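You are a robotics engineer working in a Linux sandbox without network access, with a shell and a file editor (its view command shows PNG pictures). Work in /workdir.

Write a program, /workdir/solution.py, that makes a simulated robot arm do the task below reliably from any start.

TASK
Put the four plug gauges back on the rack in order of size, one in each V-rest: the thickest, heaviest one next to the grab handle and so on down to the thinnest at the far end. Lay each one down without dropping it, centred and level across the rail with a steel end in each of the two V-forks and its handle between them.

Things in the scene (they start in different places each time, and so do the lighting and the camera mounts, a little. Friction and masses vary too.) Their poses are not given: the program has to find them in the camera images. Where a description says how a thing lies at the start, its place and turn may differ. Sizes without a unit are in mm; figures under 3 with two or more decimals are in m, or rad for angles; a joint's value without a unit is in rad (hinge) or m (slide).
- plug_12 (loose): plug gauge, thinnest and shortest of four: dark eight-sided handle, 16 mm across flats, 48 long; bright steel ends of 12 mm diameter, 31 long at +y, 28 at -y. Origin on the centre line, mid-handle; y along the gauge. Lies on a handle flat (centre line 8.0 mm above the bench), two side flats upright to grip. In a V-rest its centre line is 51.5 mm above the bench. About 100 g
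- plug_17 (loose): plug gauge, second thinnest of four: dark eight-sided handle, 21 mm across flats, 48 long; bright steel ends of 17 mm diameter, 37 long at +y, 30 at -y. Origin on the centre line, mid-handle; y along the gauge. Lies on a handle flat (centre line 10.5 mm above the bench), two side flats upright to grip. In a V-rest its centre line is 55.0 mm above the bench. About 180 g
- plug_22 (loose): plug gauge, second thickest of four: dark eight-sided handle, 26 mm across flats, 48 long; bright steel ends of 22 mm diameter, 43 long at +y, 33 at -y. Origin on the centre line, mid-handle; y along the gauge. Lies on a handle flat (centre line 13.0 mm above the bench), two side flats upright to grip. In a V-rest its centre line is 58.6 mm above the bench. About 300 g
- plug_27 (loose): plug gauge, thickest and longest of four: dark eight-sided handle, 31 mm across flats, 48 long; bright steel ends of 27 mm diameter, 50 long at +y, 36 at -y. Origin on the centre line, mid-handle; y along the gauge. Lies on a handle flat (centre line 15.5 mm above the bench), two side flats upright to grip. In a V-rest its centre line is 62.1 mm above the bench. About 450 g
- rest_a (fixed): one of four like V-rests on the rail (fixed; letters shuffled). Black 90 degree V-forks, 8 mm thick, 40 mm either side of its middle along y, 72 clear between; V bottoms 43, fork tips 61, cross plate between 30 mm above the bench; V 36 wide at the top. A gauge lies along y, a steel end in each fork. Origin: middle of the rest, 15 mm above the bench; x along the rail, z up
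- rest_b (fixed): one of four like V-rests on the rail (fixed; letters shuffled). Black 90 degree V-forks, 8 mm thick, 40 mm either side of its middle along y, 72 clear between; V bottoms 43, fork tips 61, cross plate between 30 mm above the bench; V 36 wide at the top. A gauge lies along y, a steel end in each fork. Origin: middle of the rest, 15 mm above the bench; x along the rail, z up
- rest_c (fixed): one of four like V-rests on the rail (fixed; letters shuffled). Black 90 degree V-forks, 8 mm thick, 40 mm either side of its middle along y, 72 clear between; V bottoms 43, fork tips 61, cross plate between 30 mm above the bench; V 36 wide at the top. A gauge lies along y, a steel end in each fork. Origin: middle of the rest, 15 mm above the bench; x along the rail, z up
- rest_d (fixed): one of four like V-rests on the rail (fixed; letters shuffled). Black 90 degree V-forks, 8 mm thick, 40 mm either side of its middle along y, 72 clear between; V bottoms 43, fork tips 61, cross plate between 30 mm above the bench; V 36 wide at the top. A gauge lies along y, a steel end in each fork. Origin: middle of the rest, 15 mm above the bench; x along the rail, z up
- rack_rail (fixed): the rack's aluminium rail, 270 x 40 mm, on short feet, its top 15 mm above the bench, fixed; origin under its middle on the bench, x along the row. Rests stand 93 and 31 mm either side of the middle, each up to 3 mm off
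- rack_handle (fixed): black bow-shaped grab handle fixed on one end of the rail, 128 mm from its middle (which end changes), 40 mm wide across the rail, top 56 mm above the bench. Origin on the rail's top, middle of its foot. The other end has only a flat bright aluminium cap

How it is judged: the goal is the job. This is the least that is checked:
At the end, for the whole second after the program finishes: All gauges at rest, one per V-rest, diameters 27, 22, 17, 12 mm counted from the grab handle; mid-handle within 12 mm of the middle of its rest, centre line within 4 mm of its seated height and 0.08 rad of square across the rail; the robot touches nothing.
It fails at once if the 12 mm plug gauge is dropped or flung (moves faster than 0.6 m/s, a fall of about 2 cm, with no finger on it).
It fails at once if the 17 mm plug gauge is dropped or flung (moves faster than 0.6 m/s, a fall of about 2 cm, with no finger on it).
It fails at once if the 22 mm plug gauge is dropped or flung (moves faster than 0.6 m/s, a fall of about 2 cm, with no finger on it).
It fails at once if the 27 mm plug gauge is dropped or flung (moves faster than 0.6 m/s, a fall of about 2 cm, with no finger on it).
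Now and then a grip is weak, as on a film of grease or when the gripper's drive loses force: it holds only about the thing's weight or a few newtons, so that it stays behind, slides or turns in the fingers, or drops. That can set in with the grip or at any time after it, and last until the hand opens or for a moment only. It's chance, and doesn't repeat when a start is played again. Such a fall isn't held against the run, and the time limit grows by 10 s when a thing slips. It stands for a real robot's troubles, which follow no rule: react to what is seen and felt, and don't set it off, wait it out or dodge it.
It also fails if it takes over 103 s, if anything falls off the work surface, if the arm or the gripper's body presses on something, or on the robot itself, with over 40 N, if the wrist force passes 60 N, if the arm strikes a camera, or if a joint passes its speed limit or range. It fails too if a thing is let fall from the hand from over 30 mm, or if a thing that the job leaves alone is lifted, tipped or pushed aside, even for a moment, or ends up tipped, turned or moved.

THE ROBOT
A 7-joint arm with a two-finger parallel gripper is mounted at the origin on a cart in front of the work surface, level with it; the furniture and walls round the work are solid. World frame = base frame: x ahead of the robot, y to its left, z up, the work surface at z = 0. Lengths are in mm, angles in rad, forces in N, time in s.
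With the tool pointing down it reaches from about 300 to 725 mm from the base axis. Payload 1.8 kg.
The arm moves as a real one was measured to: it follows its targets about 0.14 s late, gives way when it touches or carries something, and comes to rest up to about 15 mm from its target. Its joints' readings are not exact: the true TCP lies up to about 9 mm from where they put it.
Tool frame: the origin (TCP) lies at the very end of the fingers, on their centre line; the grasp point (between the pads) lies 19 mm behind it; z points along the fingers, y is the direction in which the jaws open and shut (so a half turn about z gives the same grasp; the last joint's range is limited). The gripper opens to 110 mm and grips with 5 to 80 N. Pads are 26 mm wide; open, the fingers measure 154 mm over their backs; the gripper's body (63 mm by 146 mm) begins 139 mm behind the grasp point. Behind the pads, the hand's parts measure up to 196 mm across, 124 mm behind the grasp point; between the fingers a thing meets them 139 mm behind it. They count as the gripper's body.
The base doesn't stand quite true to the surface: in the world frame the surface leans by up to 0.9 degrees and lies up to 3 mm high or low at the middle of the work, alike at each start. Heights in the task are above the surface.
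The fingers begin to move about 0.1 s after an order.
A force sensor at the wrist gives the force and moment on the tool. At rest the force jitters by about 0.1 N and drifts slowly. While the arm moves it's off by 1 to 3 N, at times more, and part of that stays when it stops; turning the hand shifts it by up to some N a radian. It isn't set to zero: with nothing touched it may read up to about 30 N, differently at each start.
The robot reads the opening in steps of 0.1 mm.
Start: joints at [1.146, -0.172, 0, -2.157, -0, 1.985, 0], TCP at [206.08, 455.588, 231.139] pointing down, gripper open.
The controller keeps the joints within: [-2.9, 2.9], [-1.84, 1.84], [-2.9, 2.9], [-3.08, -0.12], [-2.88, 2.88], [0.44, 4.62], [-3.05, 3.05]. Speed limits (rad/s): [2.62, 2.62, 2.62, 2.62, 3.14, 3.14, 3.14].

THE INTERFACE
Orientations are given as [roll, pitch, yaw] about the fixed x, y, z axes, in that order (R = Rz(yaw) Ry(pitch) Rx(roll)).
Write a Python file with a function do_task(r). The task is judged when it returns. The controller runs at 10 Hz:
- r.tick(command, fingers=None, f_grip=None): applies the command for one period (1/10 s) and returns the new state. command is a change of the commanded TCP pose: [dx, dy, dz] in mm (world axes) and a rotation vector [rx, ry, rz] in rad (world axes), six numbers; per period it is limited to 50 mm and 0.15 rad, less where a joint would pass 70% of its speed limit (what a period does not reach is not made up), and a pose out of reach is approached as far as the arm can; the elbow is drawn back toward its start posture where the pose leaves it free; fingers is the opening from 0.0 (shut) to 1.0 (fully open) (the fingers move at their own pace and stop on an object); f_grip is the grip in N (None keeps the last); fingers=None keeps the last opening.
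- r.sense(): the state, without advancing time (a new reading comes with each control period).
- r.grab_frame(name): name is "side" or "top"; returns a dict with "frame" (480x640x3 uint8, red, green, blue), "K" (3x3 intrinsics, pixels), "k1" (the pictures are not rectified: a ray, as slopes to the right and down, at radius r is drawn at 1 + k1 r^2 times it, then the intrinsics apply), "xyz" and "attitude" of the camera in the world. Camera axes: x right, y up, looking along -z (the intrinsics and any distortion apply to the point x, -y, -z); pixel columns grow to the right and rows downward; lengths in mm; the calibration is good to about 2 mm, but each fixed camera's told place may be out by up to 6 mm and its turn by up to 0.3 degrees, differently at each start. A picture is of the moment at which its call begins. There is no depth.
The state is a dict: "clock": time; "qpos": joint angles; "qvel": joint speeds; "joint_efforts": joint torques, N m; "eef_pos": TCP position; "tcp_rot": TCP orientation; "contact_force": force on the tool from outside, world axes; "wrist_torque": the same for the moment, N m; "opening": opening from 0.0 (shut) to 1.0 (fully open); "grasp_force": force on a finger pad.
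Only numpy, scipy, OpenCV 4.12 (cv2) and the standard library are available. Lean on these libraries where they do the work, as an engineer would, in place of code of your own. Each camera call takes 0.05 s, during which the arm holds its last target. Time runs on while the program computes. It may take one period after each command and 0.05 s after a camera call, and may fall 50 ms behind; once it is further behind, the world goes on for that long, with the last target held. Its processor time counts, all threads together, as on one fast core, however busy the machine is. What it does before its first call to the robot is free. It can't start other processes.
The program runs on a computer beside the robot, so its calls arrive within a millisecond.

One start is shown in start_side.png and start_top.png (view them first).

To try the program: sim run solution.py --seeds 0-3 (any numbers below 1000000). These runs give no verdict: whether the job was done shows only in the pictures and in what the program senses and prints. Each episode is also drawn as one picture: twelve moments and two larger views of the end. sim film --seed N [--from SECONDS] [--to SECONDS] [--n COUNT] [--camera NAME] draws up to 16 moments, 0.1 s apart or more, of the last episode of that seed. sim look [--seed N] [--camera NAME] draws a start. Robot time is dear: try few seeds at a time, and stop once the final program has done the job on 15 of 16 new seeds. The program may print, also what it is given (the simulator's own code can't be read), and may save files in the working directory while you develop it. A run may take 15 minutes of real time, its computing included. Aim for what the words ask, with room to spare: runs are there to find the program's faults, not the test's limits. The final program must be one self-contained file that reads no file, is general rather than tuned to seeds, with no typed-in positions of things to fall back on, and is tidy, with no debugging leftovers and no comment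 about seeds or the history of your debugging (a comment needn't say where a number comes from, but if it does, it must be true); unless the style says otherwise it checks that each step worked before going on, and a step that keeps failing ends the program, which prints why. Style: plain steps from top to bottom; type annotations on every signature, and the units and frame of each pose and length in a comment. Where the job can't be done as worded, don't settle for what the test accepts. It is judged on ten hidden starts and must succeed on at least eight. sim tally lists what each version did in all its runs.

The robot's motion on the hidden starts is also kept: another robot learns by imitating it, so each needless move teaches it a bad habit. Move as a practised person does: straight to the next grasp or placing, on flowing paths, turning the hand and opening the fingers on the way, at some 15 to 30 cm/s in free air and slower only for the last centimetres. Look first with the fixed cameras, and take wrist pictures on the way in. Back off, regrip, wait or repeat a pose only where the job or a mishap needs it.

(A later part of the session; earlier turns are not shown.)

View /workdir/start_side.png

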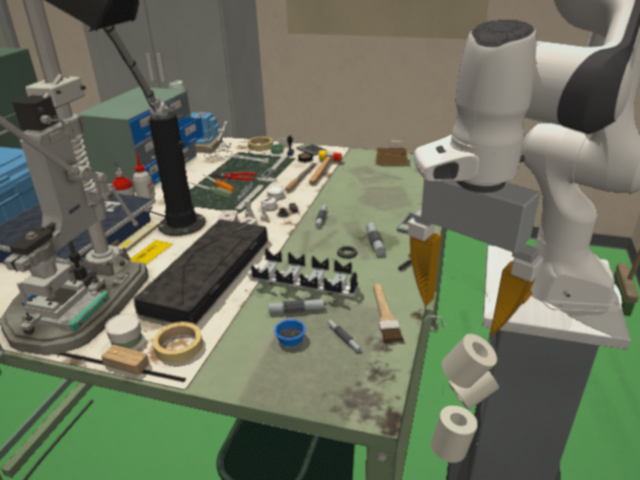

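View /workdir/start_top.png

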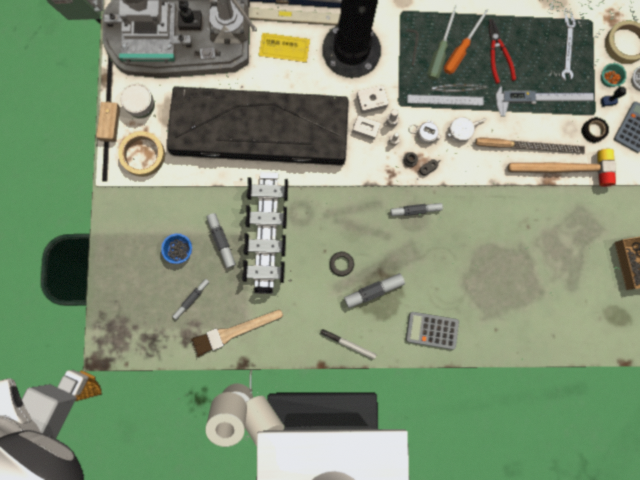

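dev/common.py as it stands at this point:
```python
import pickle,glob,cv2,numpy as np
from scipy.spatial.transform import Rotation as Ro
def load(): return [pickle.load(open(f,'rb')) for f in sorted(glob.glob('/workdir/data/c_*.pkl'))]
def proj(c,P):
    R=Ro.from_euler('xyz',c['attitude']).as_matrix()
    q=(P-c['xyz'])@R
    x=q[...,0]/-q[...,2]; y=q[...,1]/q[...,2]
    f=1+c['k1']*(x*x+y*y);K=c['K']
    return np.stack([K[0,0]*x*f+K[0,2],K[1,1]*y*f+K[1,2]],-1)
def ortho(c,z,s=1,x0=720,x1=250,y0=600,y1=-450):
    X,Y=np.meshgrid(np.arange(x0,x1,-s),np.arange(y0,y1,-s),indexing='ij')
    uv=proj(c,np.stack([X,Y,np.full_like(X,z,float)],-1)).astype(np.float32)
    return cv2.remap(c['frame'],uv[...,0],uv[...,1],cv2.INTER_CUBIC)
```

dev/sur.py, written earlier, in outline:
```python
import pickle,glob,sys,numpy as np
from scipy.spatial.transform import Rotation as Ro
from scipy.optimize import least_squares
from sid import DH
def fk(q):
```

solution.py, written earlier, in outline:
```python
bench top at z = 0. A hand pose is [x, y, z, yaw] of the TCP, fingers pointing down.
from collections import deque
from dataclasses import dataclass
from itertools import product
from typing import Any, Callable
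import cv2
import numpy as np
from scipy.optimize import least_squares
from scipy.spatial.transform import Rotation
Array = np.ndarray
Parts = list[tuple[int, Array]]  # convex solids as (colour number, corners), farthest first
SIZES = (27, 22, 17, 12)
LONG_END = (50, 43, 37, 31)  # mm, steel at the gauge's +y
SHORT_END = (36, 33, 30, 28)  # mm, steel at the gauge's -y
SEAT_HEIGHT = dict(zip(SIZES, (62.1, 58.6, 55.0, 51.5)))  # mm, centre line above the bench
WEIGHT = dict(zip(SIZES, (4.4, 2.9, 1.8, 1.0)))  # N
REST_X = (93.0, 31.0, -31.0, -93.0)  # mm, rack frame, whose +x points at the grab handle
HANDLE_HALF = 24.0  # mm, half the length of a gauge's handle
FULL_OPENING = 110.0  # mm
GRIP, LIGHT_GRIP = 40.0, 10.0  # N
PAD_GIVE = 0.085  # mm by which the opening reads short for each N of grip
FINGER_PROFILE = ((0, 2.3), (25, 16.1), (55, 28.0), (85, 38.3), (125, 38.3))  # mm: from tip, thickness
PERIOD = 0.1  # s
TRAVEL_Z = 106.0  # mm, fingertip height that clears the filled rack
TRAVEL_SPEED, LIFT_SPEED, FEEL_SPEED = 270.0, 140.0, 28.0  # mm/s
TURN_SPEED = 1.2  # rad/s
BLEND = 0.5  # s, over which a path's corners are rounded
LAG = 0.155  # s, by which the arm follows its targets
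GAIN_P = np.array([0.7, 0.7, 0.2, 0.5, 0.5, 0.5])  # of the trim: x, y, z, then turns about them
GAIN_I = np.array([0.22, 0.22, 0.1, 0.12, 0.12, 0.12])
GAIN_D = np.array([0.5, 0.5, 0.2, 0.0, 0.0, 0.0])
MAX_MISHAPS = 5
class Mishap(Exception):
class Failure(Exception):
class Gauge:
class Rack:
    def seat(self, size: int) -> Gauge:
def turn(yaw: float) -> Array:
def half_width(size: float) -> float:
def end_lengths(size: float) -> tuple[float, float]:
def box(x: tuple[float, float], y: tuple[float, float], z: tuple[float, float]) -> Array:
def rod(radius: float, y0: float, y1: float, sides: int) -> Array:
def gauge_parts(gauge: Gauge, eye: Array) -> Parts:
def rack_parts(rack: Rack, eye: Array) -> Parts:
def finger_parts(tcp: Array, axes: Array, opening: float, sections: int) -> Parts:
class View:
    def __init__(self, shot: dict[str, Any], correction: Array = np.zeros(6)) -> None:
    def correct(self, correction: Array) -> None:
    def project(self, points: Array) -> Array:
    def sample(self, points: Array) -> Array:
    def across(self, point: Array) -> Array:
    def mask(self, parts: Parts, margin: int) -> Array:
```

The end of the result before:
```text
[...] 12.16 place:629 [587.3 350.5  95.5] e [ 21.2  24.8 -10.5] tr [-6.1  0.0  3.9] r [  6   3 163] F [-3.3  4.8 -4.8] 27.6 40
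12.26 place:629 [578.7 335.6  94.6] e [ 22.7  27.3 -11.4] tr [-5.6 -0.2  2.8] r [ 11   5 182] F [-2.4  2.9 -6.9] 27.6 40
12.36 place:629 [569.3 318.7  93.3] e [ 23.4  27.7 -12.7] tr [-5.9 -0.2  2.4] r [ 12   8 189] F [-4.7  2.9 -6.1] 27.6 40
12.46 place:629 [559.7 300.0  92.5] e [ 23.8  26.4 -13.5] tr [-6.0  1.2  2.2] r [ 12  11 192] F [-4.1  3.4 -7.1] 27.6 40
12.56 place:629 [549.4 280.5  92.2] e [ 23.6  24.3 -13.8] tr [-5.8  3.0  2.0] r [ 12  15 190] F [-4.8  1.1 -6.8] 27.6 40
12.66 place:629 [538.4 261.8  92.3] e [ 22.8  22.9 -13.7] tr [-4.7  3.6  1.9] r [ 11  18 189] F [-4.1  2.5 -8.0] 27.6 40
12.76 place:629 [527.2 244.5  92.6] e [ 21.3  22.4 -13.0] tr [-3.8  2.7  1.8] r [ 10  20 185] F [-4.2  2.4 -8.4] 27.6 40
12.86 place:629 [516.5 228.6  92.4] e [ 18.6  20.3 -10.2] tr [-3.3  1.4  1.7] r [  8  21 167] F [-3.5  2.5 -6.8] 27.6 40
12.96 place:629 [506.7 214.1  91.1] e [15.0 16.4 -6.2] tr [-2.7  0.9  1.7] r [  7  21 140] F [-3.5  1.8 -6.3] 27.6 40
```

```bash
cd /workdir; cat > dev/ev.py <<'E'
import sys,os; sys.path.insert(0,'/workdir')
from common import *
import solution as S
from sur import fk
np.set_printoptions(suppress=True,precision=1,linewidth=200)
out=[];ims=[]
for fn in sorted(glob.glob('/workdir/data/r_*'))[1:]:
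    L,SH=pickle.load(open(fn,'rb'))
    if 'xyz' not in SH[-2][2] or SH[-2][0]!='top': continue
    top,side=S.View(SH[0][2]),S.View(SH[1][2]); rack=S.find_rack(top); G=S.find_gauges(top,rack,4); c=S.line_up_side_camera(side,rack,G)
    fin=S.View(SH[-2][2]); ev=[]; lat=[]
    for size in S.SIZES:
        g=rack.seat(size); sh,con=S.handle_shift(fin,g)
        xs=np.arange(-25,25.1,.25); P=np.array([[(x,sh+y,0) for x in xs] for y in range(-8,9,4)])
        l=fin.sample(P@S.turn(g.yaw).T+g.centre).mean((0,2)); hw=S.half_width(size)
        sc=[((abs(xs-d)-hw)*np.exp(-((abs(xs-d)-hw)/3)**2))@l for d in np.arange(-6,6.1,.25)]
        lat.append(np.arange(-6,6.1,.25)[np.argmax(sc)]*np.sign(np.cos(rack.yaw)))
    cc=fin.project(np.append(rack.xy,50)); M=np.array([[3.2,0,160-3.2*cc[0]],[0,3.2,230-3.2*cc[1]]]); im=cv2.warpAffine(SH[-2][2]['frame'][:,:,::-1],M,(320,460),flags=cv2.INTER_CUBIC)
    for size in S.SIZES:
        g=rack.seat(size); p=fin.project(np.array([[0,-70,0],[0,70,0]])@S.turn(g.yaw).T+g.centre)@M[:,:2].T+M[:,2]; cv2.line(im,*[tuple(np.rint(q*16).astype(int).tolist()) for q in p],(0,0,255),1,cv2.LINE_AA,4)
    ims.append(im); print(fn[-12:],'lateral(+x)',np.array(lat))
    for n,st,f in SH[2:]:
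        if n!='side': continue
        v=S.View(f,c); tcp=st['eef_pos']; ax=Ro.from_euler('xyz',st['tcp_rot']).as_matrix(); op=st['opening']*110; ac=v.across(tcp); held=st['grasp_force']>20
        pic=S.orange_share(v.rgb); res=[]
        for var in(0,1):
          sh=np.zeros(2)
          for m in (8,4,4):
            t=tcp+sh@ac; occ=[(1,S.box((-20,20),(-op/2-42,op/2+42),(-250,-95))@ax.T+t)]
            if held:
                sz=S.nearest_size(op-.6); g=S.Gauge(t+[0,0,S.half_width(sz)],st['tcp_rot'][2]+np.pi/2,sz); gp=S.gauge_parts(g,v.eye)
                clear=~v.mask(occ+gp,1)
                if var:
                    fp=S.finger_parts(t,ax,op,3); near=min(fp,key=lambda p:np.linalg.norm(p[1].mean(0)-v.eye))
                    if abs(ax[:2,1]@(v.eye-t)[:2])/np.linalg.norm((v.eye-t)[:2])>.3: clear|=v.mask([near],3)&~v.mask(occ+[p for p in fp if p is not near],1)
            else: clear=~v.mask(occ,1)
            sh,q=S.fit(v,pic,v.mask(S.finger_parts(t,ax,op,3),m)&clear,lambda s:S.finger_parts(tcp+s@ac,ax,op,5),sh,np.ones(2))
          res.append((sh,q))
        ev.append((st['clock'],'sight',tcp,ac,res,held,ac@(fk(st['qpos'])[2]@st['qvel'])[:3]*1000))
    for k in range(1,len(L)-1):
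        a,b=L[k][0].split(':')[0],L[k+1][0].split(':')[0]; s=L[k][4]
        if a=='reach' and b=='move_fingers': ev.append((s['clock'],'touch',s['eef_pos']))
        if a=='move_fingers' and b=='place': ev.append((s['clock'],'grip',s['eef_pos'],s['tcp_rot'][2],min(G,key=lambda g:np.linalg.norm(g.centre-s['eef_pos']))))
        if a=='place' and b=='move_fingers':
            sz=S.nearest_size(s['opening']*110-.6); ev.append((s['clock'],'seat',s['eef_pos'],s['tcp_rot'][2],rack.seat(sz),S.handle_shift(fin,rack.seat(sz))[0]))
    out.append(sorted(ev,key=lambda e:e[0]))
pickle.dump(out,open('/workdir/dev/ev.pkl','wb'))
ims=ims[-12:]; cv2.imwrite('/workdir/dev/o.png',np.vstack([np.hstack(ims[i:i+6]) for i in(0,6)]))
E
OMP_NUM_THREADS=1 python3 dev/ev.py
cat > dev/ev2.py <<'E'
import sys; sys.path.insert(0,'/workdir')
import pickle,numpy as np,solution as S
np.set_printoptions(suppress=True,precision=1,linewidth=200)
E=pickle.load(open('/workdir/dev/ev.pkl','rb')); up=np.array([0,0,1.])
def run(var=0,nf=.7,nh=.7,nhv=.7,ns=2.5,slope=3.5,dt=0,bias=0,nseat=1.,use=True,late=False,fb=0,zs=3.5,show=False):
    R=[]
    for ev in E:
        o=S.Offset(); o.covariance=np.diag(np.array([6,slope,slope,6,slope,slope,5,zs,zs*.7])**2); first=True; r=[]; seen=set()
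        for e in ev:
            if e[1]=='sight':
                _,_,p,ac,res,held,vel=e; sh,q=res[var]
                if q>.75 and use:
                    for i,(d,s) in enumerate(zip(ac,sh)): o.learn(p,d,s-dt*vel[i]-(bias*held if i else 0)-o.at(p)@d,ns if first else (nhv if i else nh) if held else nf)
                first=False
            elif e[1]=='touch': o.learn(e[2],up,-(e[2]+o.at(e[2]))[2],.4)
            elif e[1]=='grip':
                _,_,pp,y,g=e; ax=np.array([np.cos(y),np.sin(y),0]); along=(g.centre-pp-o.at(pp))@ax; h=(pp+o.at(pp))[2]; again=id(g) in seen; seen.add(id(g))
            else:
                _,_,p,y,seat,sh=e; a2=np.array([np.cos(y),np.sin(y),0]); sg=a2@S.turn(seat.yaw)[:,1]
                if late: along=(g.centre-pp-o.at(pp))@ax
                res=sh*sg-((p+o.at(p)-seat.centre)@a2+along)
                if not again: r.append(res*np.sign(a2[1]))
                o.learn(p,up,seat.centre[2]-S.half_width(seat.size)+h-(p+o.at(p))[2],nseat)
        R+=r
        if show: print(np.array(r))
    R=np.array(R); return f'mean {R.mean():.2f} rms {np.sqrt((R**2).mean()):.2f} max {abs(R).max():.1f}'
print(run(show=True))
for k in [dict(use=False),dict(var=1),dict(nhv=1.5),dict(nhv=3),dict(nhv=30),dict(nhv=30,nh=30),dict(ns=30),dict(ns=1.2),dict(slope=2),dict(slope=1),dict(dt=.01),dict(dt=-.01),dict(bias=1),dict(bias=-1),dict(nseat=3),dict(nseat=.5),dict(late=True),dict(nf=1.3),dict(nf=.4),dict(nhv=2,late=True,slope=2)]: print(k,run(**k))
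E
python3 dev/ev2.py
```

View /workdir/dev/o.png

```text
15833.42.pkl lateral(+x) [-1.2  0.2 -0.2 -0.5]
15836.20.pkl lateral(+x) [-2.5 -1.  -0.2  0.8]
15848.68.pkl lateral(+x) [ 1.2  0.2 -0.5 -0.2]
15868.53.pkl lateral(+x) [ 1.2 -0.2 -0.2 -0.5]
16110.59.pkl lateral(+x) [-0.8 -0.2 -0.5 -1.2]
16111.27.pkl lateral(+x) [-0.5 -0.5 -0.2 -3.8]
16115.09.pkl lateral(+x) [-4.  -1.  -0.2 -0.2]
16149.43.pkl lateral(+x) [-1.  -0.5  0.  -0.8]
16229.00.pkl lateral(+x) [-0.8 -0.5 -0.8 -0.8]
16231.61.pkl lateral(+x) [-4.  -0.2 -0.8 -0.5]
16236.02.pkl lateral(+x) [-0.2 -0.8 -0.  -2.5]
16258.48.pkl lateral(+x) [-0.5 -0.  -0.2 -2.2]
[ 2.6  0.  -1.  -1.5]
[ 0.3 -0.6 -0.4  3. ]
[ 0.8 -0.5 -2.5 -1.5]
[ 1.1 -2.7 -5.7]
[2.7 6.1 3.3 1.3]
[-2.2 -0.7 -1.2 -4.7]
[-1.2 -2.2  5.6  0.8]
[ 2.9  0.3 -2.5]
[-0.1  1.4 -2.  -1.8]
[-0.4 -4.7 -3. ]
[ 0.4 -1.9  1.7  3.9]
[ 1.3 -4.2 -5.5 -6.6]
mean -0.48 rms 2.84 max 6.6
{'use': False} mean -1.91 rms 4.83 max 14.8
{'var': 1} mean -0.46 rms 2.84 max 6.5
{'nhv': 1.5} mean -0.52 rms 2.78 max 6.5
{'nhv': 3} mean -0.49 rms 2.75 max 6.3
{'nhv': 30} mean -0.43 rms 2.77 max 6.3
{'nhv': 30, 'nh': 30} mean -0.57 rms 2.79 max 6.2
{'ns': 30} mean -0.40 rms 2.87 max 6.8
{'ns': 1.2} mean -0.52 rms 2.84 max 6.4
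{'slope': 2} mean -0.30 rms 3.05 max 6.5
{'slope': 1} mean -0.19 rms 3.37 max 7.1
{'dt': 0.01} mean -0.45 rms 3.16 max 7.4
{'dt': -0.01} mean -0.51 rms 2.62 max 6.2
{'bias': 1} mean -0.87 rms 2.66 max 6.5
{'bias': -1} mean -0.10 rms 3.16 max 7.3
{'nseat': 3} mean -0.55 rms 2.87 max 6.6
{'nseat': 0.5} mean -0.35 rms 2.75 max 6.7
{'late': True} mean -0.42 rms 2.78 max 6.4
{'nf': 1.3} mean -0.45 rms 2.93 max 6.7
{'nf': 0.4} mean -0.48 rms 2.77 max 6.6
{'nhv': 2, 'late': True, 'slope': 2} mean -0.24 rms 3.00 max 6.2
```

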